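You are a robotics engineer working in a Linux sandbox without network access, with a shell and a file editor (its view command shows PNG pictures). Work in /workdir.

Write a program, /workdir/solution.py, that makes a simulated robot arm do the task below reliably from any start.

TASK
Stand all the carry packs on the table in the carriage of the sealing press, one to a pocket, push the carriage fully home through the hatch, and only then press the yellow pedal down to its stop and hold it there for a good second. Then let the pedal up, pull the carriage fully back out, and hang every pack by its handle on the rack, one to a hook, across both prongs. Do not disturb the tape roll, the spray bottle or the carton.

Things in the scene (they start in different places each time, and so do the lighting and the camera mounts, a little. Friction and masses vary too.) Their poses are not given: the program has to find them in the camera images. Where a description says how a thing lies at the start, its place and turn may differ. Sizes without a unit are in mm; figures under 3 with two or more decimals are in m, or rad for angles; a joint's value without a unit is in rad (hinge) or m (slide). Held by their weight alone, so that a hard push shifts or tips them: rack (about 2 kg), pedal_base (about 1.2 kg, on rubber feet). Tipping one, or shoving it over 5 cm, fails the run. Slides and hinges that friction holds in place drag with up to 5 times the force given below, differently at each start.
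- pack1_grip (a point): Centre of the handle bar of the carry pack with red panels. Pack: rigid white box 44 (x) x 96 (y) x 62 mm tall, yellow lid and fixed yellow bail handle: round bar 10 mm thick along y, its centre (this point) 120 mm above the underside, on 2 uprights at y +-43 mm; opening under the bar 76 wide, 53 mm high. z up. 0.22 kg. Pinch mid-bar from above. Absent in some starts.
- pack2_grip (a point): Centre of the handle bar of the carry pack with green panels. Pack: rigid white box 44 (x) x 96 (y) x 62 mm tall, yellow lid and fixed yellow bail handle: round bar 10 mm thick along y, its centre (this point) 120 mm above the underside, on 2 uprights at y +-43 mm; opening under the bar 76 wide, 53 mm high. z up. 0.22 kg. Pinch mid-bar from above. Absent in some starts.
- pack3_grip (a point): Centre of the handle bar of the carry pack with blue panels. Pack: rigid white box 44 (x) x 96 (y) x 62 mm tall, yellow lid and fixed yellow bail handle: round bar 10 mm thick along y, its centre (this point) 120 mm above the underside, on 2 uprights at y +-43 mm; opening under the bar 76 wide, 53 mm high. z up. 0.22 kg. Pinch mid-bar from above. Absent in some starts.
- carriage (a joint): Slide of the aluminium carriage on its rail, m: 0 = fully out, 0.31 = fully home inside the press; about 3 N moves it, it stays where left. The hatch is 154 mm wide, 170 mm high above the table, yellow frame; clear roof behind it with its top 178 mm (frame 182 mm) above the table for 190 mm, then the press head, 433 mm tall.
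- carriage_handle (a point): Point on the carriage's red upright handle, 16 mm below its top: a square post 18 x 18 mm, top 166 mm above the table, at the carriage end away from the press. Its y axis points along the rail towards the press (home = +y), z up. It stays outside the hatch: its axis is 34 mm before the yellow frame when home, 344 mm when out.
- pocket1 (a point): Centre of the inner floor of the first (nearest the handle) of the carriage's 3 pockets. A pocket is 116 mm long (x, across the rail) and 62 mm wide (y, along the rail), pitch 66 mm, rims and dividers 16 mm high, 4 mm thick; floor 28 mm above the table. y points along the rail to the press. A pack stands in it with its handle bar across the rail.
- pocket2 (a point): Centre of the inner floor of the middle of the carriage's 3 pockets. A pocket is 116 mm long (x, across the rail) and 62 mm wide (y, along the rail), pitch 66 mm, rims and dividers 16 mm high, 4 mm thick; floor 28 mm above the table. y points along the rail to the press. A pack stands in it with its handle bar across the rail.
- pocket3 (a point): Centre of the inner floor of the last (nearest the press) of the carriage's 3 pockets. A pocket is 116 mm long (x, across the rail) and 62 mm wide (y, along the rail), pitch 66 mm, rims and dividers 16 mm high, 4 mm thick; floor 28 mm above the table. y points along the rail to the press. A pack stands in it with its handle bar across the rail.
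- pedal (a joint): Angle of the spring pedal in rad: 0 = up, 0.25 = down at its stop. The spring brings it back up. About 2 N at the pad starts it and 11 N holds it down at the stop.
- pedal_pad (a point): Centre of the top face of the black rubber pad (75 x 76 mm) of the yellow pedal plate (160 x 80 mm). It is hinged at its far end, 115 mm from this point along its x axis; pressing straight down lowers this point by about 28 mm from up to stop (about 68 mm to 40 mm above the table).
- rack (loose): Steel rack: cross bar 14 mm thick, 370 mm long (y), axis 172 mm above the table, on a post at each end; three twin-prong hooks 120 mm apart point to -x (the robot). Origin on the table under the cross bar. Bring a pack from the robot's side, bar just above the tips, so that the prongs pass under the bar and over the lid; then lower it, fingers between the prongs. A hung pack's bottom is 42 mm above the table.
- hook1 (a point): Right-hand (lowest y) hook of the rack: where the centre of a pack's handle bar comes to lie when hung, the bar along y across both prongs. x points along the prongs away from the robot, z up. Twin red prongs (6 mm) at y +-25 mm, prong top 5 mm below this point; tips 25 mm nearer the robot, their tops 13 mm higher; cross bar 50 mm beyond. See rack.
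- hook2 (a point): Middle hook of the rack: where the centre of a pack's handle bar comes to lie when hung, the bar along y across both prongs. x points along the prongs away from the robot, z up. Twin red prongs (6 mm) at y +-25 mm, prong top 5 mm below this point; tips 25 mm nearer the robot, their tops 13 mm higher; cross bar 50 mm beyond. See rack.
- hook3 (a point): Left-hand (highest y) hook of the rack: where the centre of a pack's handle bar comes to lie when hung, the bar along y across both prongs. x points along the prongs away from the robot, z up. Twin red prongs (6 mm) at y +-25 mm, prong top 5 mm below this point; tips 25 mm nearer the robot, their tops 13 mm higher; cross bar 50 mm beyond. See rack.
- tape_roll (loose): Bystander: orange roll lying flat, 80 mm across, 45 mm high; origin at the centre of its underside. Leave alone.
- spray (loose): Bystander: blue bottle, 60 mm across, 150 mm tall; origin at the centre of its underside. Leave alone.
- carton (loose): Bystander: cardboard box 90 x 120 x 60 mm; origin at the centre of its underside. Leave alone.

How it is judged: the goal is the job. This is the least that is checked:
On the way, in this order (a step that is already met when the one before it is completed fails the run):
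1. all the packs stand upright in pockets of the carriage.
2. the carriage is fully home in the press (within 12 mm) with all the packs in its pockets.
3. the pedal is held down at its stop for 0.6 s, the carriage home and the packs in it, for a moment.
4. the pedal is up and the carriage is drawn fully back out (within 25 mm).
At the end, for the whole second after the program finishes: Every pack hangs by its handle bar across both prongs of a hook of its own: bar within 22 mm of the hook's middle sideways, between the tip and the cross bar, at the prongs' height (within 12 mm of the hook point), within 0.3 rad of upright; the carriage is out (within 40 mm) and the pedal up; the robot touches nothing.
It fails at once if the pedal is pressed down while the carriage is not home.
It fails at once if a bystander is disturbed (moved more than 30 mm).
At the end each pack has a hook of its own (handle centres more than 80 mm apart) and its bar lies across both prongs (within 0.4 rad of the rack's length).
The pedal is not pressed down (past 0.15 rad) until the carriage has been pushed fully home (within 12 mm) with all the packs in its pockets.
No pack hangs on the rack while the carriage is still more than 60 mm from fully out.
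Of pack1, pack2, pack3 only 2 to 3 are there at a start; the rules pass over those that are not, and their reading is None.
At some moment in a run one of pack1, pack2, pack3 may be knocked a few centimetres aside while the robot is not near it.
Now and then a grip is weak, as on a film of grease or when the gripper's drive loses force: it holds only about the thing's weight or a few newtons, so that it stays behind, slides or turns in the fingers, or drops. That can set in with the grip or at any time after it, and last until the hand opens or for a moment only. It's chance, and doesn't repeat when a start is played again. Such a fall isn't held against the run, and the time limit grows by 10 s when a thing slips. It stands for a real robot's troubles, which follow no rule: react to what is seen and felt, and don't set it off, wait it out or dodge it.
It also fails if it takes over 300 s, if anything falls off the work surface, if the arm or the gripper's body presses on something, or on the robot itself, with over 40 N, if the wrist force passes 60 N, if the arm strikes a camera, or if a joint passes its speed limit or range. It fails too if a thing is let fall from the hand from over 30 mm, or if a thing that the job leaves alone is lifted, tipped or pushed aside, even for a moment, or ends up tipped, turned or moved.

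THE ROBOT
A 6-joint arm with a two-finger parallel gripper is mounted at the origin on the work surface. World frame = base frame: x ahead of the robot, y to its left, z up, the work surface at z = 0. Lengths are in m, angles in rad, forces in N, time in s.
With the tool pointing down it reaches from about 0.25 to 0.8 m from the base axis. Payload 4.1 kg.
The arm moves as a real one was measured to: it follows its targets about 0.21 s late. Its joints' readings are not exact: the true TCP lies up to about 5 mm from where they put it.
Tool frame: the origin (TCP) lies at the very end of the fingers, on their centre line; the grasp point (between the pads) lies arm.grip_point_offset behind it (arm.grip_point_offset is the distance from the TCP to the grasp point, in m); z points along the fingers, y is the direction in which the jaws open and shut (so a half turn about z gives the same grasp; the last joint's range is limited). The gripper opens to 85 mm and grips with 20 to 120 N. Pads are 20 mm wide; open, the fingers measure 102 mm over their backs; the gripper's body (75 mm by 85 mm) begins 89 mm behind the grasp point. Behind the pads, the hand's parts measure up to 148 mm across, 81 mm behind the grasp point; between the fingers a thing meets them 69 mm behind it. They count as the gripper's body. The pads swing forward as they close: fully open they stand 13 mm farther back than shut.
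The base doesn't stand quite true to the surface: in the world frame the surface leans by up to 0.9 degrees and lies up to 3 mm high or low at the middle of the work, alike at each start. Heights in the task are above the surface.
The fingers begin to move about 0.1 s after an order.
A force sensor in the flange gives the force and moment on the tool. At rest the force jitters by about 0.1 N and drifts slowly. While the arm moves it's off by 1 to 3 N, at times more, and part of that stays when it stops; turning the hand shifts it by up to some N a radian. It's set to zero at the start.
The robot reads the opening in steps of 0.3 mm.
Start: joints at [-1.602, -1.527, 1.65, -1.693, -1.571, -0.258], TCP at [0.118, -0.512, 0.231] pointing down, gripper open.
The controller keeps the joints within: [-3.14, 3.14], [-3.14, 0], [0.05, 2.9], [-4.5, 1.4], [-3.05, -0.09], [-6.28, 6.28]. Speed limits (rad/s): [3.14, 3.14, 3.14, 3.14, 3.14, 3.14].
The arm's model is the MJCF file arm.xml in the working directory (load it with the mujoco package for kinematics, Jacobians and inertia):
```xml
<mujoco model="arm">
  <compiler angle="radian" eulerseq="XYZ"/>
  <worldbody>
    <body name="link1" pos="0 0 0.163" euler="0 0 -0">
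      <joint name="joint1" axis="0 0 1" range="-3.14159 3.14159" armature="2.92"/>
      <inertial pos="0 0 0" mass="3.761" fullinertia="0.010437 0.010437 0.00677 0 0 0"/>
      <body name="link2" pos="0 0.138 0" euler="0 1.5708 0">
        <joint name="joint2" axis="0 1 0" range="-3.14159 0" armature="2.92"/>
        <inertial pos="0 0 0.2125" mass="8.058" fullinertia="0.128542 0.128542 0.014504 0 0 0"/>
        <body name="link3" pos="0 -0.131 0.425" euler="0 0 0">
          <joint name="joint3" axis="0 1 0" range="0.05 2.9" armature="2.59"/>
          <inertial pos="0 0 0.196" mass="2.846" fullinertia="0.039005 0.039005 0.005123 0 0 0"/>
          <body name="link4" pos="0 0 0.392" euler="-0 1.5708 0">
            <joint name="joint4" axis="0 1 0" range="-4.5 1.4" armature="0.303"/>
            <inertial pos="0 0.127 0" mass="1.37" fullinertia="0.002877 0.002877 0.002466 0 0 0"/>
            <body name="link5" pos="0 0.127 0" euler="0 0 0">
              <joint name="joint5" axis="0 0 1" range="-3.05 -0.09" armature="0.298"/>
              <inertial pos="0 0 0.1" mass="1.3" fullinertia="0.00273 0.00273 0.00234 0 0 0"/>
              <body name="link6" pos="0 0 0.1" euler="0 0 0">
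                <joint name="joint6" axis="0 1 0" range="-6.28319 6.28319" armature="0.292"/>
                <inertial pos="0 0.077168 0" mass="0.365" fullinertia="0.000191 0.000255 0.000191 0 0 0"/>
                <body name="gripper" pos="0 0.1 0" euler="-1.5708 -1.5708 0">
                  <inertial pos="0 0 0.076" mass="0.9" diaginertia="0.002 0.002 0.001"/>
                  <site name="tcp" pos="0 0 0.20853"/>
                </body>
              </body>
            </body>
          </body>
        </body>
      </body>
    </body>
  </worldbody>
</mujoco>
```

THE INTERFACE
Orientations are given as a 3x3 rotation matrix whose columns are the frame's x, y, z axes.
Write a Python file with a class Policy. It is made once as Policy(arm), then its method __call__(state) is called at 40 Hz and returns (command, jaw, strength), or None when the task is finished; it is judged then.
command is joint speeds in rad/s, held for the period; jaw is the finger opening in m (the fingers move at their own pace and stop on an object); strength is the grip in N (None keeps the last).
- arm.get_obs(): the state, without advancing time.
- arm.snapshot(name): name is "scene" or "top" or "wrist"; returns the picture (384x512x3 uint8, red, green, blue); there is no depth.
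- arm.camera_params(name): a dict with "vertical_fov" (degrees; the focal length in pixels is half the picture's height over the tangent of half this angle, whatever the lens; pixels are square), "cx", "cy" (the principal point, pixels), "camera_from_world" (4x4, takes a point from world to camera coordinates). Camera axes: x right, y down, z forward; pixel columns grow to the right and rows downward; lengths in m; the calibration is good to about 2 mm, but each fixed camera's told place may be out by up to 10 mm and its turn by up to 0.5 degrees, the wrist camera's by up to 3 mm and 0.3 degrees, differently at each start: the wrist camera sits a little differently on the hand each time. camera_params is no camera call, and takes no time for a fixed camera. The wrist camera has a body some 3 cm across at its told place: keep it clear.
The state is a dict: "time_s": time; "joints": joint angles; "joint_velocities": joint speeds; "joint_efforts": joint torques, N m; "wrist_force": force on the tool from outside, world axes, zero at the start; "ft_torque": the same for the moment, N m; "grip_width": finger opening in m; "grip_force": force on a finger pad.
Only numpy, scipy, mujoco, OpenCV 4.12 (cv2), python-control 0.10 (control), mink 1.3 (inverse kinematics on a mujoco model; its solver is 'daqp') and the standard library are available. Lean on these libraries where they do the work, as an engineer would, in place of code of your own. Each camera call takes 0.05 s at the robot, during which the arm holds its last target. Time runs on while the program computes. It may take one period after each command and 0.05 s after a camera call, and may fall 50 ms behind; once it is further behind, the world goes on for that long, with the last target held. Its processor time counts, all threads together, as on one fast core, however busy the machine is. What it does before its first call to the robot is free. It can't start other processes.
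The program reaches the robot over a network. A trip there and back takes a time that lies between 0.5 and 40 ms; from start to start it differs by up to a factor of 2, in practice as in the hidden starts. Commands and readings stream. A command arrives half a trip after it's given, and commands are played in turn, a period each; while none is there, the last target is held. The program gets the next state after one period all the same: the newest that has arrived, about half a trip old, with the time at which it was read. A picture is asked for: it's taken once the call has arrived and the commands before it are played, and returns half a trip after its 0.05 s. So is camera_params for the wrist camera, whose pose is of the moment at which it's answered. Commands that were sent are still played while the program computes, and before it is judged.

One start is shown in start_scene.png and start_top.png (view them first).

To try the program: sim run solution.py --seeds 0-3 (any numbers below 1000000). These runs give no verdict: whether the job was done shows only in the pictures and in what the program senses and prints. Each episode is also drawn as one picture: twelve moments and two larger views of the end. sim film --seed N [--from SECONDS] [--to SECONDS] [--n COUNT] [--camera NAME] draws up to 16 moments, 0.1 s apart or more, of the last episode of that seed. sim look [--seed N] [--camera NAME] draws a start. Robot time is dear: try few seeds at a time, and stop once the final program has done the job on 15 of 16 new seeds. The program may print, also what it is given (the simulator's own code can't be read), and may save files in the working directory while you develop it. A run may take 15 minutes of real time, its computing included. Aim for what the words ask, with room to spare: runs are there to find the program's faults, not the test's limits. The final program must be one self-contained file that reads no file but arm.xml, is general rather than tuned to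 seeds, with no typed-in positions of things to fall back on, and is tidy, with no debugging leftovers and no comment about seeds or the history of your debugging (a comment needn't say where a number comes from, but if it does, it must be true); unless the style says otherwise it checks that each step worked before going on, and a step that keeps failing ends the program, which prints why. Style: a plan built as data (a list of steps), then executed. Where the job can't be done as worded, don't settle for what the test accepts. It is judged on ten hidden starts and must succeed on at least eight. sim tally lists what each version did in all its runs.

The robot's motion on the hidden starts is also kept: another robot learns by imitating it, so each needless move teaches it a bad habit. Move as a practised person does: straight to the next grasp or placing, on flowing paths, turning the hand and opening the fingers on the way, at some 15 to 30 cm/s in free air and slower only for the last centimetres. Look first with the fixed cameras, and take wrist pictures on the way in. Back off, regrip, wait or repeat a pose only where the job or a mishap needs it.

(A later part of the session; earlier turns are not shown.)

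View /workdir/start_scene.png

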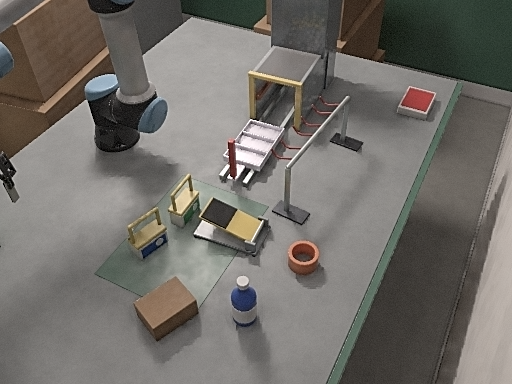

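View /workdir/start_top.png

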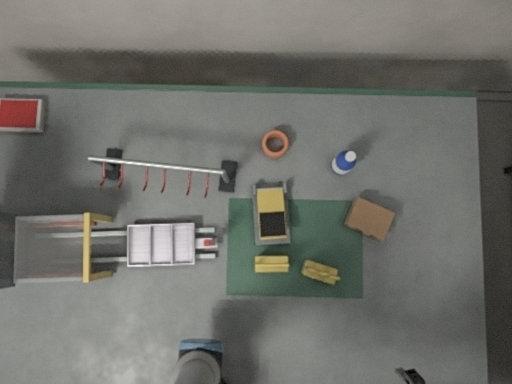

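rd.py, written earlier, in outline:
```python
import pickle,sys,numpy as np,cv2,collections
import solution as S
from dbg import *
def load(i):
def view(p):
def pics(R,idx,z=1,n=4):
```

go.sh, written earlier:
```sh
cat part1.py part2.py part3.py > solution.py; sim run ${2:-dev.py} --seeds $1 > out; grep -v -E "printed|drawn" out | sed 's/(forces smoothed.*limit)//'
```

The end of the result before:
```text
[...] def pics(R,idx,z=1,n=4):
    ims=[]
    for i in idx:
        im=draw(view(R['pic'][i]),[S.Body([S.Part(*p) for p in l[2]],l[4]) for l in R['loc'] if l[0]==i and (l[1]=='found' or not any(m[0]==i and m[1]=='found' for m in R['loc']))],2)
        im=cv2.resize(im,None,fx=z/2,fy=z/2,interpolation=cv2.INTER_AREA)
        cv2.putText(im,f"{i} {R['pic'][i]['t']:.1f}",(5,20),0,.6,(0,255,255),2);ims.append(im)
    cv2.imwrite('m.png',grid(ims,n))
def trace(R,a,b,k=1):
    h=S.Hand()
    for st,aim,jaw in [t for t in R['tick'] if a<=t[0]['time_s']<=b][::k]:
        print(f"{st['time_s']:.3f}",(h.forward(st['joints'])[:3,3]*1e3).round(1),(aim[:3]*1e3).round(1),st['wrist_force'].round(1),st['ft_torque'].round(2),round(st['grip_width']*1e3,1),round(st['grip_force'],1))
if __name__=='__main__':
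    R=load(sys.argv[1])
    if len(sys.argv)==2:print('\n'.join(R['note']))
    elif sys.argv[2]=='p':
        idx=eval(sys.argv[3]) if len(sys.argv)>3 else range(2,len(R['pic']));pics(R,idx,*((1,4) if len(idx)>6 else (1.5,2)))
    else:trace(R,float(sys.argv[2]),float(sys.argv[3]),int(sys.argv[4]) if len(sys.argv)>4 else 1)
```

```bash
cd /workdir && sed -n 300,400p part3.py
```

```bash
cd /workdir && sh go.sh 2-5,10,11 2>&1 | tail -50; sim tally | tail -20
```

```text
    def carry(self, goal, entry):
        """Plan a low path for the held pack to a pose above its seat, coming by way of entry."""
        still, opening = self.scene.solids(self.held), self.state["grip_width"]
        lowest = np.min(height(apply(self.tool() @ self.in_hand, PACK[-1].points)))
        for rise in (max(0.055 - lowest, 0.015), 0.03, 0.012):
            start = raised(self.hand.aim, rise)
            overhead = still[still[:, 2] - still[:, 5] > 0.1]
            if clearance([raised(self.hand.aim, z) for z in np.linspace(0, rise, 6)[1:]],
                         opening, overhead, self.in_hand) > 0:
                break
        start[4:] = pose(rotvec=(0, 0, start[3] - goal[3]))[:2, :2] @ goal[4:]
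        side = np.r_[self.scene.press.pose[:3, 0], 0, 0, 0]
        sketches = [[start, 0.75 * start + 0.25 * entry + 0.8 * offset * side,
                     0.2 * start + 0.8 * entry + offset * side, entry, goal] for offset in (0.0, -0.11, 0.11)]
        sketches.append([start, raised(start, 0.31 - start[2]), raised(entry, 0.31 - entry[2]), entry, goal])
        path, room = yield from best_route(sketches, hand_solids(goal, opening, self.in_hand), still,
                                           0.022, min(start[2], goal[2]))
        if room.min() < min(room[0], 0) - 0.003:
            raise Mishap("there is no room to bring the pack to its place")
        speeds = gaussian_filter1d(np.clip(0.03 + 11 * room, 0.05, CARRY_SPEED), 3, mode="nearest")
        speeds[0] = 0.18
        return path, speeds

    def place(self, kind, slot, fixture, yaw, lift, entry):
        """Carry the held pack to a seat, looking at both on the way in, set it down and let it go."""
        pack, scene = self.held, self.scene
        seat = self.hold_pose(scene.seat(kind, slot), yaw)
        goal = raised(seat, lift)
        path, speeds = yield from self.carry(goal, goal + np.r_[entry, 0, 0, 0])
        along = arc_length(path)
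        k = np.searchsorted(along, along[-1] - np.linalg.norm(entry) - 0.005)
        yield from self.follow(path[:k + 1], speeds[:k + 1])
        view = self.wrist_view()
        self.watch_grip()
        self.sight_held(view)
        if not self.sight_fixture(view, fixture):
            raise Mishap(f"the {kind} cannot be made out")
        correction = self.hold_pose(scene.seat(kind, slot), yaw) - seat
        seat = seat + correction
        yield from self.follow(path[k:] + correction, speeds[k:])
        sag = max(apply(self.in_hand, BAR)[2] + self.arm.grip_point_offset, 0)
        landed = yield from self.feel([raised(seat, lift - 0.004), raised(seat, 0.003), raised(seat, -0.008 - sag)],
                                      [0.04, 0.05, 0.018], -UP, 3.5, self.watch_grip)
        if self.here()[2] - seat[2] > 0.009 or not landed:
            raise Mishap(f"the pack did not come down in its {kind}")
        pack.pose = levelled(self.tool() @ self.in_hand, height(scene.seat(kind, slot)[:3, 3]))
        yield from self.let_go(0.034, 0.048)
        view = self.wrist_view()
        if not self.sight_pack(view, pack) or scene.seated(pack, kind) != slot:
            self.lose([pack], f"the pack does not sit in its {kind}")
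        if kind == "pocket":
            loaded = [other for other in scene.packs if scene.seated(other, kind) is not None]
            missing = self.sight_others(view, pack)
            moved = [other for other in loaded if other in missing or scene.seated(other, kind) is None]
            if moved:
                self.lose(moved, "another pack is out of its pocket")

    def load(self, step):
        yield from self.place("pocket", step.slot, self.scene.press, ACROSS, 0.030, np.zeros(3))

    def hang(self, step):
        yield from self.place("hook", step.slot, self.scene.rack, ALONG, 0.033, -0.048 * self.scene.rack.pose[:3, 0])

    # ------------------------------------------------------------ carriage and pedal

    def handle_pose(self):
        return coordinates(self.scene.carriage() @ pose(POST_GRIP, (0, 0, ALONG)) @ POINT_DOWN, ALONG)

    def slide_to(self, end):
        """Take the carriage by its handle and run it up against one of its end stops."""
        scene, hand = self.scene, self.hand
        hand.jaw = 0.046
        yield from self.travel(raised(self.handle_pose(), 0.055))
        view = self.wrist_view()
        beside = self.sight_handle(view)
        grasp = self.handle_pose() + np.r_[beside, 0, 0, 0]
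        yield from self.descend(grasp, 0.042)
        if view.shows(scene.rack):
            self.sight_fixture(view, scene.rack)
        rest, begun, rail = np.mean(list(self.forces)[-6:], axis=0), scene.slide, scene.press.pose[:3, 1]
        direction = rail * np.sign(end - begun)

        def ease():
            self.give_way(self.forces[-1] - rest, rail)

        def watch_handle():
            ease()
            if self.state["grip_width"] < 0.010:
                hand.settle(self.here())
                raise Mishap("the handle slipped from the fingers")
            scene.move_carriage(begun + (self.tool()[:3, 3] - grasp[:3]) @ rail)
            if (rest - self.forces[-1]) @ direction > 32:
                hand.settle(self.here())
                raise Mishap("the carriage is stuck")

        width = yield from self.close(20, ease)
        if not 0.012 < width < 0.021:
            raise Mishap(f"the fingers closed to {1000 * width:.0f} mm, not on the handle")
        yield from self.wait(0.5, lambda: np.linalg.norm(self.forces[-1] - rest) < 18, ease)
        hand.strength = 40
        stop = grasp + np.r_[(end - begun) * rail, 0, 0, 0]
```

```text
seed 2: ran (68.53 s, 1.21 s of it while the program computed)
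  peaks : {'wrist_N': 26.39, 'joint_speed': 0.54}
    id 15817
    61.7 s: finish: a pack cannot be seen on its hook.
    Done: 3 packs sealed and hung.
seed 3: ran (62.29 s, 0.3 s of it while the program computed)
  peaks : {'wrist_N': 27.64, 'joint_speed': 0.55}
    id 15819
    Done: 3 packs sealed and hung.
seed 4: ran (48.15 s, 0.28 s of it while the program computed)
  peaks : {'wrist_N': 26.59, 'joint_speed': 0.55}
    id 15821
    Done: 2 packs sealed and hung.
seed 5: ran (71.63 s, 0.5 s of it while the program computed)
  peaks : {'wrist_N': 26.04, 'joint_speed': 0.54}
    id 15820
    61.3 s: finish: a pack cannot be seen on its hook.
    62.9 s: finish: a pack cannot be seen on its hook.
    Done: 3 packs sealed and hung.
seed 10: ran (62.5 s, 0.31 s of it while the program computed)
  peaks : {'wrist_N': 26.17, 'joint_speed': 0.54}
    id 20596
    Done: 3 packs sealed and hung.
seed 11: ran (64.18 s, 0.32 s of it while the program computed)
  peaks : {'wrist_N': 26.87, 'joint_speed': 0.53}
    id 22802
    43.7 s: hang: there is no room to bring the pack to its place.
    44.7 s: hang: there is no room to bring the pack to its place.
    Done: 3 packs sealed and hung.
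6 run
version 1, cap.py: 50 runs, on seeds 0-49; peak wrist force 0 N, highest fall 0 mm, largest shift of a thing to be left alone 0 mm
version 2, probe1.py: 2 runs, on seeds 1-2; peak wrist force 1 N, highest fall 0 mm, largest shift of a thing to be left alone 0 mm
version 3, probe2.py: 2 runs, on seeds 1-2; peak wrist force 73 N, highest fall 0 mm, largest shift of a thing to be left alone 0 mm
version 4, probe2.py: 1 runs, on seeds 1; peak wrist force 60 N, highest fall 0 mm, largest shift of a thing to be left alone 0 mm
version 5, dev.py: 3 runs, on seeds 1; peak wrist force 38 N, highest fall 0 mm, largest shift of a thing to be left alone 0 mm
version 6, dev.py: 5 runs, on seeds 0-3; peak wrist force 28 N, highest fall 30 mm, largest shift of a thing to be left alone 0 mm
version 7, dev.py: 4 runs, on seeds 0-1,12-13; peak wrist force 27 N, highest fall 1 mm, largest shift of a thing to be left alone 0 mm
version 8, drop.py: 4 runs, on seeds 20-23; peak wrist force 68 N, highest fall 29 mm, largest shift of a thing to be left alone 0 mm
version 9, tip.py: 2 runs, on seeds 30-31; peak wrist force 19 N, highest fall 2 mm, largest shift of a thing to be left alone 0 mm
version 10, dev.py: 6 runs, on seeds 2-5,10-11; peak wrist force 28 N, highest fall 1 mm, largest shift of a thing to be left alone 0 mm
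The program as it stands hasn't run.
```

```bash
cd /workdir && python rd.py 15817 | tail -22; echo; python rd.py 15820 | tail -25; echo; python rd.py 22802 | tail -48; ls -t pics | head
```

```text
   pic35 pack ag=0.62 d=[  8.7  23.6   1.4 -52.9  22.5  66.8]
   REDISCOVER True lean=0.13 [0.622 0.289 0.037] u=[0.13 0.02 0.99]
   pic36 pack ag=0.92 d=[  4.4   2.8  31.4  69.6  25.1 170.8]
   pic36 pack ag=0.92 d=[ -0.1   0.6   7.3  20.7  11.9 -24.4]
   pic36 pack ag=0.92 d=[ -2.6  -1.6  -4.1  19.6  12.6 -22.8]
   REDISCOVER False lean=0.01 [0.63  0.159 0.042] u=[0.01 0.   1.  ]
   route len=0.13 room=96 ends=96,131 zmax=0.315
   pic38 pack ag=0.79 d=[   1.9  -19.9   11.5 -306.2  -15.3  -11.7]
   pic38 pack ag=0.93 d=[ -0.8  -0.5  11.   -2.9   3.9 -20.6]
   pic38 pack ag=0.94 d=[ -0.9  -0.5  -2.8  -3.8   3.8 -20.1]
   pic38 pack ag=0.78 d=[  2.6   1.2   1.9 -14.9  -4.6 -50.3]
   pic38 pack ag=0.46 d=[   6.8    1.6    4.6   -2.7 -144.4  -53.6]
   pic38 pack ag=0.36 d=[ -6.2   4.6  -5.6 -41.3  80.9 -41.3]
   pic38 pack ag=0.31 d=[  4.    1.1  12.   -7.9 152.7   4.2]
   pic38 pack ag=0.15 d=[  8.4  -0.7  -8.2   2.4 -63.7   2.8]
   pic38 pack ag=0.19 d=[ -5.    3.5   6.1 -29.1  36.4   8.9]
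   pic38 pack ag=0.92 d=[   0.8   -8.4    1.6 -182.2   20.9   44.4]
   pic38 pack ag=0.45 d=[  7.   -9.9   9.8 -32.   32.8  87.5]
   REDISCOVER True lean=0.01 [0.63  0.159 0.042] u=[0.01 0.   1.  ]
   pic38 pack ag=0.94 d=[  6.3   2.6   3.1  39.7 -35.7  -5. ]
66.2 finish  None
Done: 3 packs sealed and hung.

63.3 find  None
   pic35 pack ag=0.80 d=[  3.8  -1.6  24.   39.1 -34.8  59.9]
   pic35 pack ag=0.98 d=[ -7.7  -4.2  -1.5 -64.1 136.8  65.1]
   pic35 pack ag=0.98 d=[-11.4  -0.5 -14.2 -60.6 133.7  64.2]
   REDISCOVER True lean=0.17 [0.641 0.258 0.025] u=[0.15 0.08 0.99]
   pic35 pack ag=0.95 d=[  2.2   0.2  -0.9  -1.9 -32.6   0.4]
63.7 pick 1 None
   route len=0.19 room=5 ends=175,5 zmax=0.360
   pic36 pack ag=0.96 d=[  14.5    0.3    5.6   19.  -125.5    7.6]
   route len=0.05 room=6 ends=6,8 zmax=0.187
   pic37 pack ag=0.92 d=[  5.3   0.9   3.1  15.2 -48.3   0.2]
   route len=0.06 room=8 ends=8,16 zmax=0.201
   pic38 pack ag=0.67 d=[-7.5 -2.1  0.1  0.  -0.  -6.8]
   pic38 pack ag=0.67 d=[-7.5 -2.1  0.1  0.  -0.  -6.8]
   pic39 pack ag=0.73 d=[  7.4  -3.   -0.1   0.   -0.  -15. ]
   pic39 pack ag=0.93 d=[-1.   0.2  1.8  7.1 13.   0.8]
   pic40 held d=[ 0.4  0.2 -7.2  0.  -0.  -0. ]
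66.8 hang 1 2
   route len=0.11 room=-7 ends=-7,10 zmax=0.175
   pic41 held d=[  0.    0.1  -8.5   4.  -12.4  -0. ]
   pic41 rack ag=0.92 d=[-1.3  2.7 -0.  -0.   0.  -4.6]
   69.14 feel True to-end=[-0.1 -0.   8.4]
   pic42 pack ag=0.87 d=[-0.4  0.   0.   0.   0.  -8.9]
69.7 finish  None
Done: 3 packs sealed and hung.

   pic19 post ag=0.64 d=[ 0.4 -1.5  0.  -0.   0.  -0. ]
40.8 pick 1 None
   route len=0.30 room=31 ends=31,60 zmax=0.216
   pic20 pack ag=0.94 d=[-0.7 -0.1 -0.  -0.   0.  -0.9]
   pic20 pack ag=0.87 d=[ 9.   5.3 -0.1  0.  -0.   0.7]
   pic20 pack ag=0.94 d=[ 0.7 -1.3 -0.  -0.  -0.  15. ]
   pic21 held d=[-1.2  0.7 -5.8  0.   0.  -0. ]
43.4 hang 1 2
   route len=0.36 room=-3 ends=9,10 zmax=0.179
43.7 s: hang: there is no room to bring the pack to its place.
43.7 back_off  None
   pic22 held d=[ 0.   0.3 -5.   5.1 25.8  0. ]
44.4 find  None
44.4 hang 1 2
   route len=0.36 room=-3 ends=18,10 zmax=0.184
44.7 s: hang: there is no room to bring the pack to its place.
44.7 back_off  None
   pic23 held d=[-0.   0.3 -6.4  2.3 25.9 -0. ]
45.4 find  None
45.4 hang 1 2
   route len=0.36 room=-3 ends=8,10 zmax=0.179
   pic24 held d=[-0.  -0.2 -6.8  2.  26.5 -0. ]
   pic24 rack ag=0.97 d=[ 1.4 -0.9 -0.  -0.   0.  -4.1]
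   49.74 feel True to-end=[-0.1 -0.   7.5]
   pic25 pack ag=0.90 d=[ 0.3 -0.2  0.   0.   0.  -6.6]
50.3 pick 2 None
   route len=0.32 room=15 ends=15,60 zmax=0.217
   pic26 pack ag=0.96 d=[-1.1 -3.9  0.  -0.   0.  -7.1]
   pic26 pack ag=0.97 d=[ -2.6  -2.8   0.   -0.    0.  -12.3]
   pic27 held d=[-0.1  0.4 -5.  -0.   0.  -0. ]
52.9 hang 2 1
   route len=0.29 room=9 ends=9,10 zmax=0.176
   pic28 held d=[-0.   0.4 -6.5  0.2  7.  -0. ]
   pic28 rack ag=0.91 d=[ 1.2 -2.6 -0.  -0.   0.  -5.6]
   55.79 feel True to-end=[-0.1  0.   7.4]
   pic29 pack ag=0.89 d=[-0.3 -0.7  0.   0.   0.  -6.6]
56.3 pick 0 None
   route len=0.30 room=15 ends=15,57 zmax=0.216
   pic30 pack ag=0.95 d=[ 0.6  0.2 -0.   0.   0.   8.8]
   pic31 held d=[-0.5  0.3 -5.5  0.   0.  -0. ]
58.8 hang 0 0
   route len=0.28 room=9 ends=9,10 zmax=0.176
   pic32 held d=[-0.   0.2 -6.1 -3.3  7.3 -0. ]
   pic32 rack ag=0.82 d=[ 2.5 -1.  -0.   0.   0.  -4.3]
   61.71 feel True to-end=[-0.1  0.   7.5]
   pic33 pack ag=0.89 d=[ -0.1  -1.    0.    0.    0.  -10.5]
62.2 finish  None
Done: 3 packs sealed and hung.
film_79_11.png
film_79_10.png
film_79_5.png
film_79_4.png
film_79_3.png
film_79_2.png
film_73_31.png
film_73_30.png
film_71_23.png
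film_71_22.png
```

```bash
cd /workdir && cat dbg.py; cat > fin.py <<'E'
import sys,cv2,numpy as np
from rd import *
ims=[]
for i in sys.argv[1:]:
    R=load(i)
    tf=[float(n.split()[0]) for n in R['note'] if ' finish ' in n and 's:' not in n][0]
    p=[p for p in R['pic'] if p['t']>tf][0]
    ims.append(p['im'][:,:,::-1])
cv2.imwrite('m.png',np.vstack([np.hstack(ims[:3]),np.hstack(ims[3:])]))
E
python fin.py 15817 15819 15821 15820 20596 22802
```

View /workdir/m.png

```text
import cv2,numpy as np
def show(T):
    from scipy.spatial.transform import Rotation
    return np.r_[T[:3,3],Rotation.from_matrix(T[:3,:3]).as_rotvec()].round(4)
def draw(view,bodies,z=2):
    im=np.clip(np.dstack(view.rgb[::-1]),0,255).astype(np.uint8)
    im[view.blind>0]//=2
    im=cv2.resize(im,None,fx=z,fy=z,interpolation=cv2.INTER_CUBIC)
    for b in bodies:
        for c,r in view.outline(b,view.blind).items():
            for p in np.round((r[:,3:5]+.5)*z-.5).astype(int): im[p[1]:p[1]+2,p[0]:p[0]+2]=(255,0,255) if c!='red' else (255,255,0)
    return im
def grid(ims,n):
    ims=list(ims)+[ims[0]*0]*(-len(ims)%n)
    return np.vstack([np.hstack(ims[i:i+n]) for i in range(0,len(ims),n)])
```

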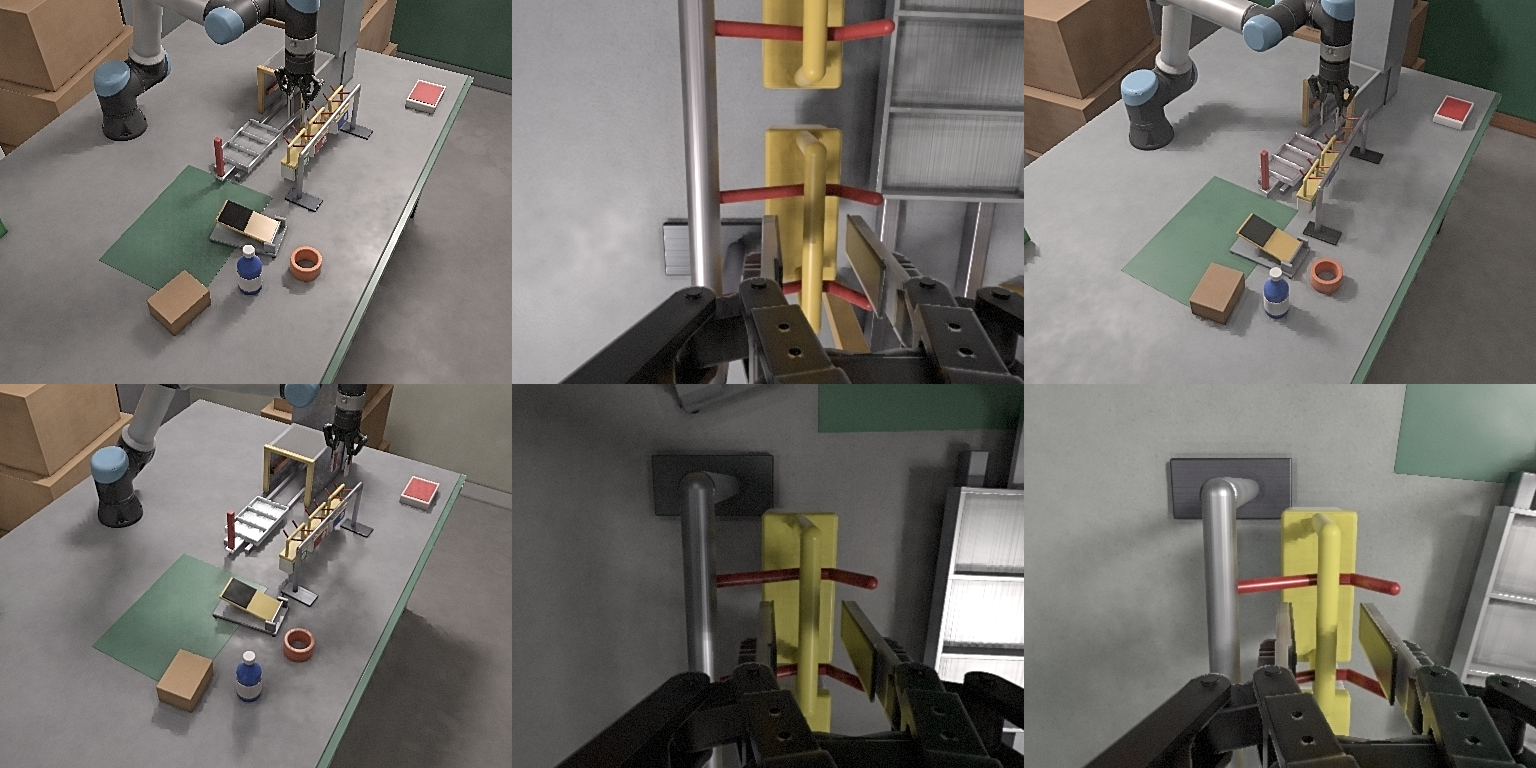

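```bash
cd /workdir && cat > fin.py <<'E'
import sys,cv2,numpy as np
from rd import *
ims=[]
for i in sys.argv[1:]:
    R=load(i)
    tf=[float(n.split()[0]) for n in R['note'] if ' finish ' in n and 's:' not in n][0]
    k=[k for k,p in enumerate(R['pic']) if p['t']>tf and p['pose'][2,3]>.6][0]
    v=view(R['pic'][k])
    rack=[l[4] for l in R['loc'] if l[1]=='rack' and l[0]<k][-1]
    B=[S.Body(S.PACK,rack@h) for h in S.HOOKS]
    out=[]
    for b in B:
        o=[x for x in B if x is not b]
        m=(v.covered_by([S.Body(S.PACK[:-1],b.pose)])>0)&(v.covered_by(o)==0)
        out.append((round(float(v.search(S.PACK,b.pose,[0],.015,o)[0]),2),round(float(v.likeness('yellow')[m].mean()),2),int(m.sum())))
    print(i,out)
    c=v.project(B[1].pose[:3,3]+(0,0,.06)).astype(int)
    im=draw(v,B,4);ims.append(im[4*c[1]-240:4*c[1]+240,4*c[0]-240:4*c[0]+240])
cv2.imwrite('m.png',grid(ims,3))
E
python fin.py 15817 15819 15821 15820 20596 22802
for f in data/r_*.pkl; do i=${f#data/r_}; i=${i%.pkl}; python - $i <<'E'
import sys,re
from rd import *
R=load(sys.argv[1]);N=R['note']
for a,n in enumerate(N):
    if ' pick ' in n and 's:' not in n:
        for m in N[a+1:a+4]:
            g=re.search(r'pack ag=(\S+) d=\[(.*)\]',m)
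            if g:
                d=np.array(g[2].split(),float)
                if np.hypot(*d[:2])>16 or float(g[1])<.6:print(sys.argv[1],n,m)
                break
E
done 2>/dev/null
```

View /workdir/m.png

```text
15817 [(0.46, 0.67, 484), (0.17, 0.36, 387), (0.15, 0.22, 464)]
15819 [(0.5, 0.73, 441), (0.23, 0.46, 327), (0.31, 0.37, 436)]
15821 [(0.51, 0.71, 493), (0.29, 0.54, 346), (0.01, 0.05, 463)]
15820 [(0.29, 0.38, 500), (0.14, 0.31, 402), (0.21, 0.3, 489)]
20596 [(0.53, 0.81, 443), (0.32, 0.65, 332), (0.45, 0.56, 442)]
22802 [(0.56, 0.87, 387), (0.33, 0.66, 239), (0.48, 0.54, 409)]
```

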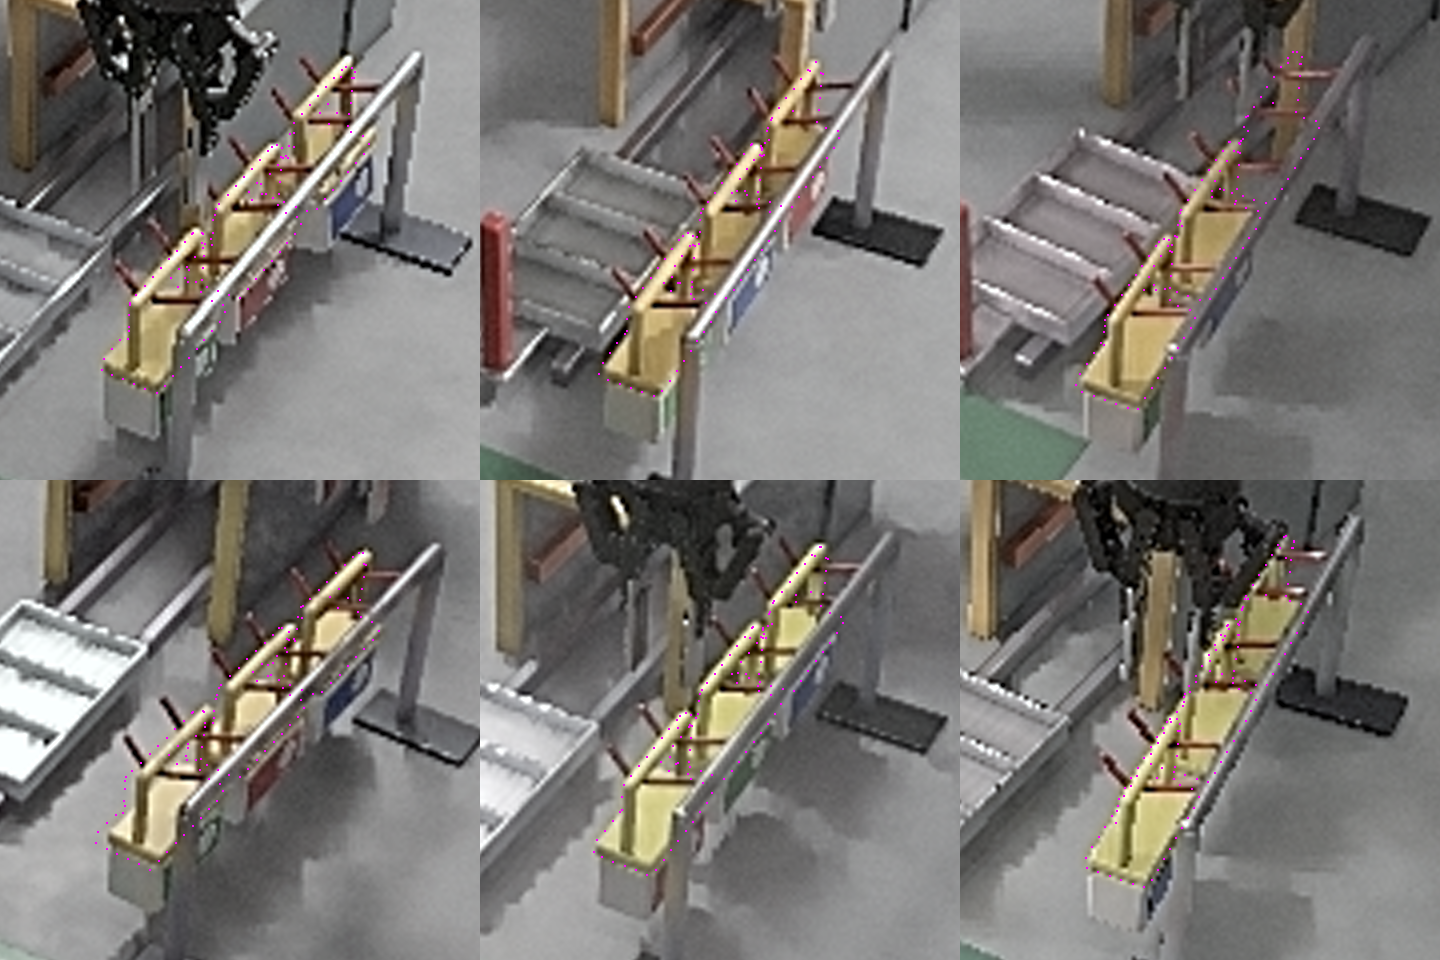

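```bash
cd /workdir && ls data/r_* | wc -l; cat > kn.py <<'E'
import sys,re,glob
from rd import *
for f in (sys.argv[1:] or [f[7:-4] for f in glob.glob('data/r_*.pkl')]):
  R=load(f);N=R['note'];o=[]
  for a,n in enumerate(N):
    if ' pick ' in n and 's:' not in n:
        for m in N[a+1:a+4]:
            g=re.search(r'pack ag=(\S+) d=\[(.*)\]',m)
            if g:
                d=np.array(g[2].split(),float);o.append(f"{np.hypot(*d[:2]):.0f}/{g[1]}")
                break
  print(f,*o)
E
python kn.py
```

```bash
cd /workdir && python rd.py 12739 | cut -c1-150| grep -v "pic.* pack ag" ; python rd.py 12740 | grep -v "pic.* pack ag"; python rd.py 12740 p
```

```text
24
12740 8/0.98
18187 6/0.99 8/0.99 0/1.00
30009 8/0.98 3/0.91 11/0.99 4/0.95 1/0.93 8/0.94
19276 5/1.00 8/0.99 0/0.99
15821 14/0.94 3/0.98 2/0.93 2/0.90
30006 2/0.88 1/0.94 2/0.94 4/0.98 0/0.98 1/0.98
21637 8/0.95 7/0.99 1/0.97 2/0.95
21642 2/0.98 3/0.98 0/0.99 2/0.98 1/0.97
15817 6/0.98 11/0.83 4/0.95 2/0.94 0/0.96 1/0.97
5217 1/0.97 7/0.97 1/0.94 4/0.90 3/1.00 1/0.99 1/0.99
30007 7/0.99 7/1.00 1/0.98 2/0.99 1/0.98 2/0.99
15820 4/0.98 6/0.99 3/0.96 2/0.96 1/0.93 2/0.94 15/0.96
5210 10/0.97
20596 5/0.98 1/0.99 1/0.99 0/0.94 1/0.95 1/0.96
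21640 6/0.98 4/0.88 3/0.99 2/0.94 0/0.88
21636 3/0.95 1/0.99 2/0.99 5/0.94
12739 5/0.99 1/0.93
20489 5/0.98
5214 6/0.98 4/1.00 2/0.93 4/0.98 1/0.96 0/0.97
5211 3/0.99 3/0.92 0/1.00 2/0.98 2/1.00
17298 6/0.99 8/0.98
30008 7/0.99 10/0.98 2/0.98 1/0.99 1/0.99 2/0.97
15819 2/0.97 4/0.96 3/0.99 1/0.99 0/0.98 0/0.99
22802 11/0.97 7/0.99 8/1.00 1/0.94 4/0.96 1/0.95
```

```text
0.1 pick 0 None
   route len=0.45 room=60 ends=233,60 zmax=0.231
   pic3 held d=[-0.1 -1.7  0.6  0.   0.  -0. ]
3.6 load 0 2
7.2 s: load: tipped.
7.2 back_off  None
7.6 find  None
   REDISCOVER False lean=0.79 [ 0.357 -0.074  0.034] u=[-0.66 -0.26  0.7 ]
   route len=0.30 room=22 ends=22,79 zmax=0.304
   REDISCOVER True lean=1.92 [ 0.178 -0.153  0.065] u=[ 0.88  0.34 -0.34]
9.9 shift 0 None
   route len=0.19 room=27 ends=93,27 zmax=0.280
13.9 s: shift: the fingers missed the fallen pack.
13.9 back_off  None
14.3 find  None
   REDISCOVER False lean=1.92 [ 0.178 -0.153  0.065] u=[ 0.88  0.34 -0.34]
   route len=0.28 room=-9 ends=-9,-8 zmax=0.288
   REDISCOVER True lean=1.57 [ 0.338 -0.091  0.041] u=[-0.93 -0.37 -0.  ]
16.5 stand 0 None
   route len=0.20 room=-2 ends=-2,6 zmax=0.280
23.4 find 0 None
   REDISCOVER True lean=0.01 [ 0.362 -0.078  0.003] u=[0.01 0.   1.  ]
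23.8 pick 0 None
   route len=0.12 room=29 ends=51,29 zmax=0.180
   pic12 held d=[ 0.1  0.8 -0.6  0.   0.   0. ]
25.6 load 0 2
   route len=0.37 room=12 ends=20,12 zmax=0.179
   pic13 held d=[-0.   1.4 -5.9 12.4  8.9 -0. ]
   pic13 press ag=0.72 d=[ 5.6  3.6 -0.  -0.  -0.  -6. ]
   28.96 feel True to-end=[-0.1 -0.   7. ]
0.1 pick 0 None
   route len=0.45 room=60 ends=253,60 zmax=0.231
   pic3 held d=[-0.3 -0.5  6.9 -0.   0.  -0. ]
3.6 load 0 1
6.9 s: load: tipped.
6.9 back_off  None
7.3 find  None
   REDISCOVER False lean=0.79 [ 0.219 -0.091  0.034] u=[ 0.71 -0.09  0.7 ]
   route len=0.30 room=22 ends=22,36 zmax=0.305
   REDISCOVER True lean=1.44 [ 0.245 -0.096  0.017] u=[ 0.98 -0.13  0.13]
9.6 stand 0 None
   route len=0.19 room=43 ends=43,64 zmax=0.280
16.2 find 0 None
   REDISCOVER False lean=0.01 [ 0.228 -0.094  0.004] u=[0.01 0.   1.  ]
   route len=0.16 room=-1 ends=-1,4 zmax=0.289
   REDISCOVER True lean=1.60 [ 0.161 -0.082  0.044] u=[ 0.99 -0.14 -0.03]
17.8 s: stand: the pack fell over again.
17.8 back_off  None
19.0 find  None
19.0 shift 0 None
19.0 s: shift: there is no room for the hand at the fallen pack.
19.0 back_off  None
19.9 find  None
19.9 shift 0 None
19.9 s: shift: there is no room for the hand at the fallen pack.
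19.9 back_off  None
20.7 find  None
20.7 shift 0 None
20.7 s: shift: there is no room for the hand at the fallen pack.
20.7 back_off  None
21.6 find  None
21.6 shift 0 None
21.6 s: shift: there is no room for the hand at the fallen pack.
21.6 back_off  None
22.4 find  None
22.4 shift 0 None
22.4 s: shift: there is no room for the hand at the fallen pack.
Stopped: shift failed 5 times, at last because there is no room for the hand at the fallen pack.
```

View /workdir/m.png

```bash
cd /workdir && python rd.py 12740 12 16.3 4; sim film --seed 31 --from 12.5 --to 16.5 --n 12
```

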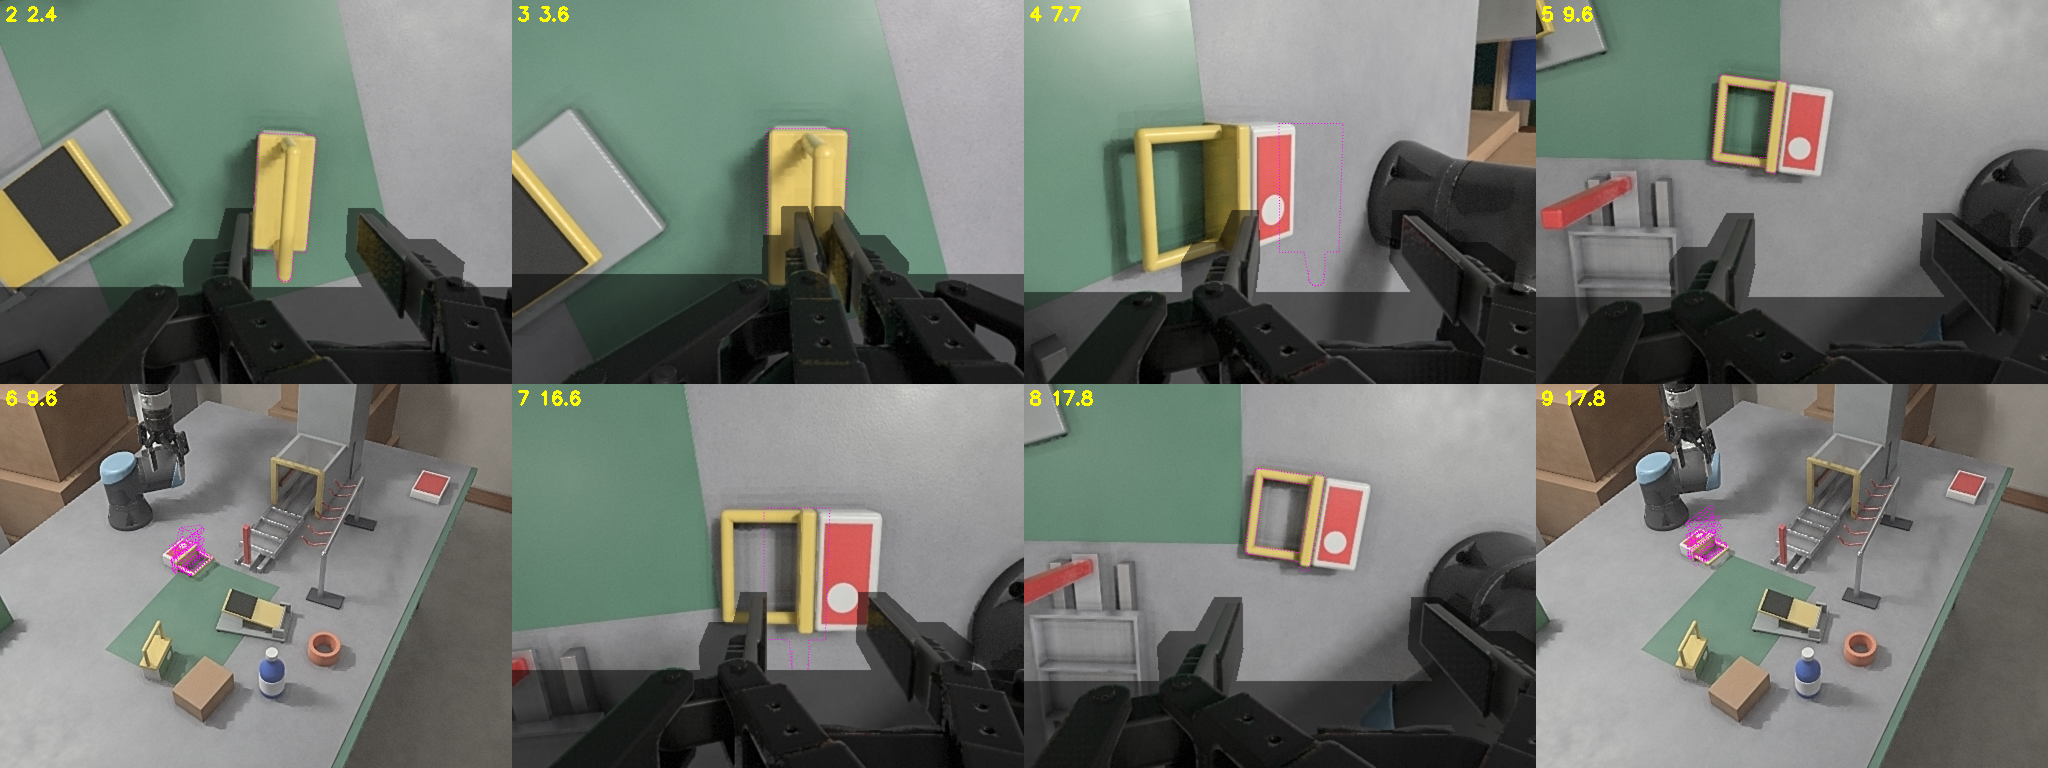

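```text
12.000 [ 362.7 -111.2   58.9] [ 362.7 -111.2   43.3] [ 0.4 -0.6  0.2] [-0.   -0.01 -0.01] 33.9 0.0
12.100 [ 362.7 -111.2   54.3] [ 362.7 -111.2   38.7] [ 0.6 -0.7  0.4] [-0.01 -0.01 -0.01] 33.9 0.0
12.200 [ 362.7 -111.2   49.7] [ 362.7 -111.2   34.2] [-0.3 -0.6 -0.2] [-0.01  0.    0.  ] 33.9 0.0
12.300 [ 362.7 -111.2   45.2] [ 362.7 -111.2   29.6] [ 1.  -0.4 -0.2] [-0.01 -0.01 -0.02] 33.9 0.0
12.400 [ 362.7 -111.2   40.6] [ 362.7 -111.2   25. ] [ 0.2 -0.3 -0.3] [ 0.01 -0.01 -0.  ] 33.9 0.0
12.500 [ 362.7 -111.2   36. ] [ 362.7 -111.2   21.9] [ 0.5 -0.7 -0.3] [-0.    0.   -0.01] 33.9 0.0
12.600 [ 362.7 -111.2   31.5] [ 362.7 -111.2   19.1] [ 0.4 -0.  -0.3] [ 0.   -0.    0.01] 33.9 0.0
12.700 [ 362.7 -111.2   27.2] [ 362.7 -111.2   16.3] [ 0.4 -0.6 -0.1] [-0.01 -0.   -0.01] 33.9 0.0
12.800 [ 362.7 -111.2   23.5] [ 362.7 -111.2   14.1] [ 0.1 -0.4 -0.1] [-0.01 -0.   -0.  ] 33.9 0.0
12.900 [ 362.7 -111.2   20.3] [ 362.7 -111.2   14.1] [ 0.2 -0.7 -0.2] [-0.01 -0.01 -0.01] 33.9 0.0
13.000 [ 362.7 -111.2   17.6] [ 362.7 -111.2   14.1] [ 0.4 -0.6  0.2] [ 0.   -0.   -0.01] 33.9 0.0
13.100 [ 362.7 -111.2   15.6] [ 362.7 -111.2   14.1] [ 0.2 -0.8  0.4] [0.01 0.   0.  ] 33.9 0.0
13.200 [ 362.7 -111.2   14.5] [ 362.7 -111.2   14.1] [-0.2 -0.5  0.2] [ 0.   -0.01 -0.01] 32.5 0.0
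13.300 [ 362.7 -111.2   14.3] [ 362.7 -111.2   14.1] [ 0.1 -0.5  0.1] [-0. -0. -0.] 18.0 0.0
13.400 [ 362.7 -111.2   14.2] [ 362.7 -111.2   14.1] [-0.1 -0.5  1.6] [-0.    0.08  0.01] 9.5 5.8
13.500 [ 362.7 -111.2   14.2] [ 362.7 -111.2   14.1] [-0.  -0.6  1.5] [-0.    0.07  0.02] 9.5 6.1
13.600 [ 362.7 -111.2   14.2] [ 360.9 -111.    18.8] [-0.  -0.7  1.5] [-0.    0.06  0.02] 9.5 6.1
13.700 [ 362.7 -111.2   14.2] [ 357.3 -110.5   28.1] [ 0.2 -0.5  1.3] [-0.03  0.03  0.01] 9.5 6.1
13.800 [ 362.3 -111.1   15. ] [ 352.7 -109.9   36.9] [ 0.9 -0.9 -1.1] [-0.08 -0.14  0.01] 9.5 6.0
13.900 [ 360.9 -110.9   18.4] [ 347.7 -109.2   45.5] [ 0.9 -0.6 -2. ] [-0.07 -0.19 -0.01] 9.5 5.9
14.000 [ 358.1 -110.5   25.1] [ 341.9 -108.5   53.6] [ 0.7 -0.4 -1.6] [-0.05 -0.17 -0.02] 9.5 5.9
14.100 [ 354.2 -110.1   33.5] [ 335.5 -107.6   61.2] [ 0.8 -0.8 -1.4] [-0.04 -0.17 -0.02] 9.5 5.9
14.200 [ 349.5 -109.5   41.9] [ 328.7 -106.7   68.4] [ 0.9 -0.7 -1.3] [-0.03 -0.18 -0.01] 9.5 5.9
14.300 [ 344.  -108.8   50.2] [ 321.1 -105.7   74.7] [ 0.9 -0.5 -0.7] [-0.03 -0.17 -0.01] 9.5 5.8
14.400 [ 337.9 -108.    57.9] [ 313.1 -104.7   80.7] [ 1.  -0.2 -1.4] [-0.03 -0.17 -0.01] 9.5 5.8
14.500 [ 331.2 -107.1   65.2] [ 304.7 -103.5   85.9] [ 0.3 -0.7 -1.1] [-0.03 -0.17 -0.01] 9.5 5.8
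14.600 [ 324.  -106.2   72. ] [ 295.9 -102.4   90.3] [ 0.7 -0.7 -0.7] [-0.03 -0.17 -0.02] 9.5 5.8
14.700 [ 316.2 -105.1   78.1] [ 286.8 -101.2   94.3] [ 0.9 -0.4 -1.1] [-0.03 -0.18 -0.02] 9.2 5.7
14.800 [ 308.  -104.1   83.6] [277.3 -99.9  97.2] [ 0.7 -0.7 -1.7] [-0.03 -0.18 -0.01] 9.2 5.7
14.900 [ 299.3 -102.9   88.4] [267.7 -98.7  99.5] [ 0.7 -0.6 -0.9] [-0.04 -0.19 -0.02] 9.2 5.7
15.000 [ 290.4 -101.8   92.5] [258.  -97.4 101.2] [ 1.2 -0.3 -0.5] [-0.04 -0.19 -0.02] 9.2 5.7
15.100 [ 281.1 -100.6   95.8] [248.1 -96.1 101.6] [ 1.3 -1.  -0.4] [-0.03 -0.2  -0.01] 9.2 5.7
15.200 [271.6 -99.3  98.4] [238.2 -94.8 101.5] [ 1.3 -0.1 -0.7] [-0.03 -0.2  -0.02] 9.2 5.7
15.300 [261.9 -98.  100.2] [228.4 -93.5 100.6] [ 1.2 -0.4  0.6] [-0.02 -0.21 -0.01] 9.2 5.7
15.400 [252.1 -96.7 101.2] [225.9 -93.2 100.4] [ 0.8 -0.9 -0.6] [-0.04 -0.22 -0.01] 9.2 5.7
15.500 [242.3 -95.5 101.4] [225.9 -93.2 100.4] [ 1.5 -0.8 -0.1] [-0.02 -0.18 -0.01] 9.2 5.7
15.600 [233.8 -94.3 101.1] [225.9 -93.2 100.4] [ 0.7 -0.4 -0.1] [-0.02 -0.12 -0.02] 9.2 5.7
15.700 [228.7 -93.7 100.8] [225.9 -93.2 100.4] [ 0.6 -0.9  0.6] [-0.03 -0.13 -0.01] 9.2 5.7
15.800 [226.8 -93.4 100.6] [225.9 -93.2 100.4] [ 1.  -1.   0.5] [-0.04 -0.19 -0.  ] 9.2 5.7
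15.900 [226.2 -93.2 100.4] [225.9 -93.2 109.6] [ 0.  -1.  -0.3] [ 0.    0.03 -0.  ] 21.4 0.0
16.000 [226.  -93.2 100.4] [225.9 -93.2 128.1] [ 0.4 -0.9 -0.3] [-0.01 -0.   -0.01] 36.6 0.0
16.100 [225.9 -93.1 102. ] [225.9 -93.2 146.5] [ 0.6 -0.9 -1.2] [-0.01  0.   -0.02] 49.5 0.0
16.200 [225.8 -93.  108.9] [225.9 -93.2 160.4] [ 0.5 -0.8 -1. ] [-0.01  0.01 -0.  ] 49.8 0.0
16.300 [225.9 -93.1 122.4] [225.9 -93.2 160.4] [ 0.  -0.7 -0.7] [-0.01  0.02 -0.01] 49.8 0.0
picture: /workdir/pics/part_1_31.png
```

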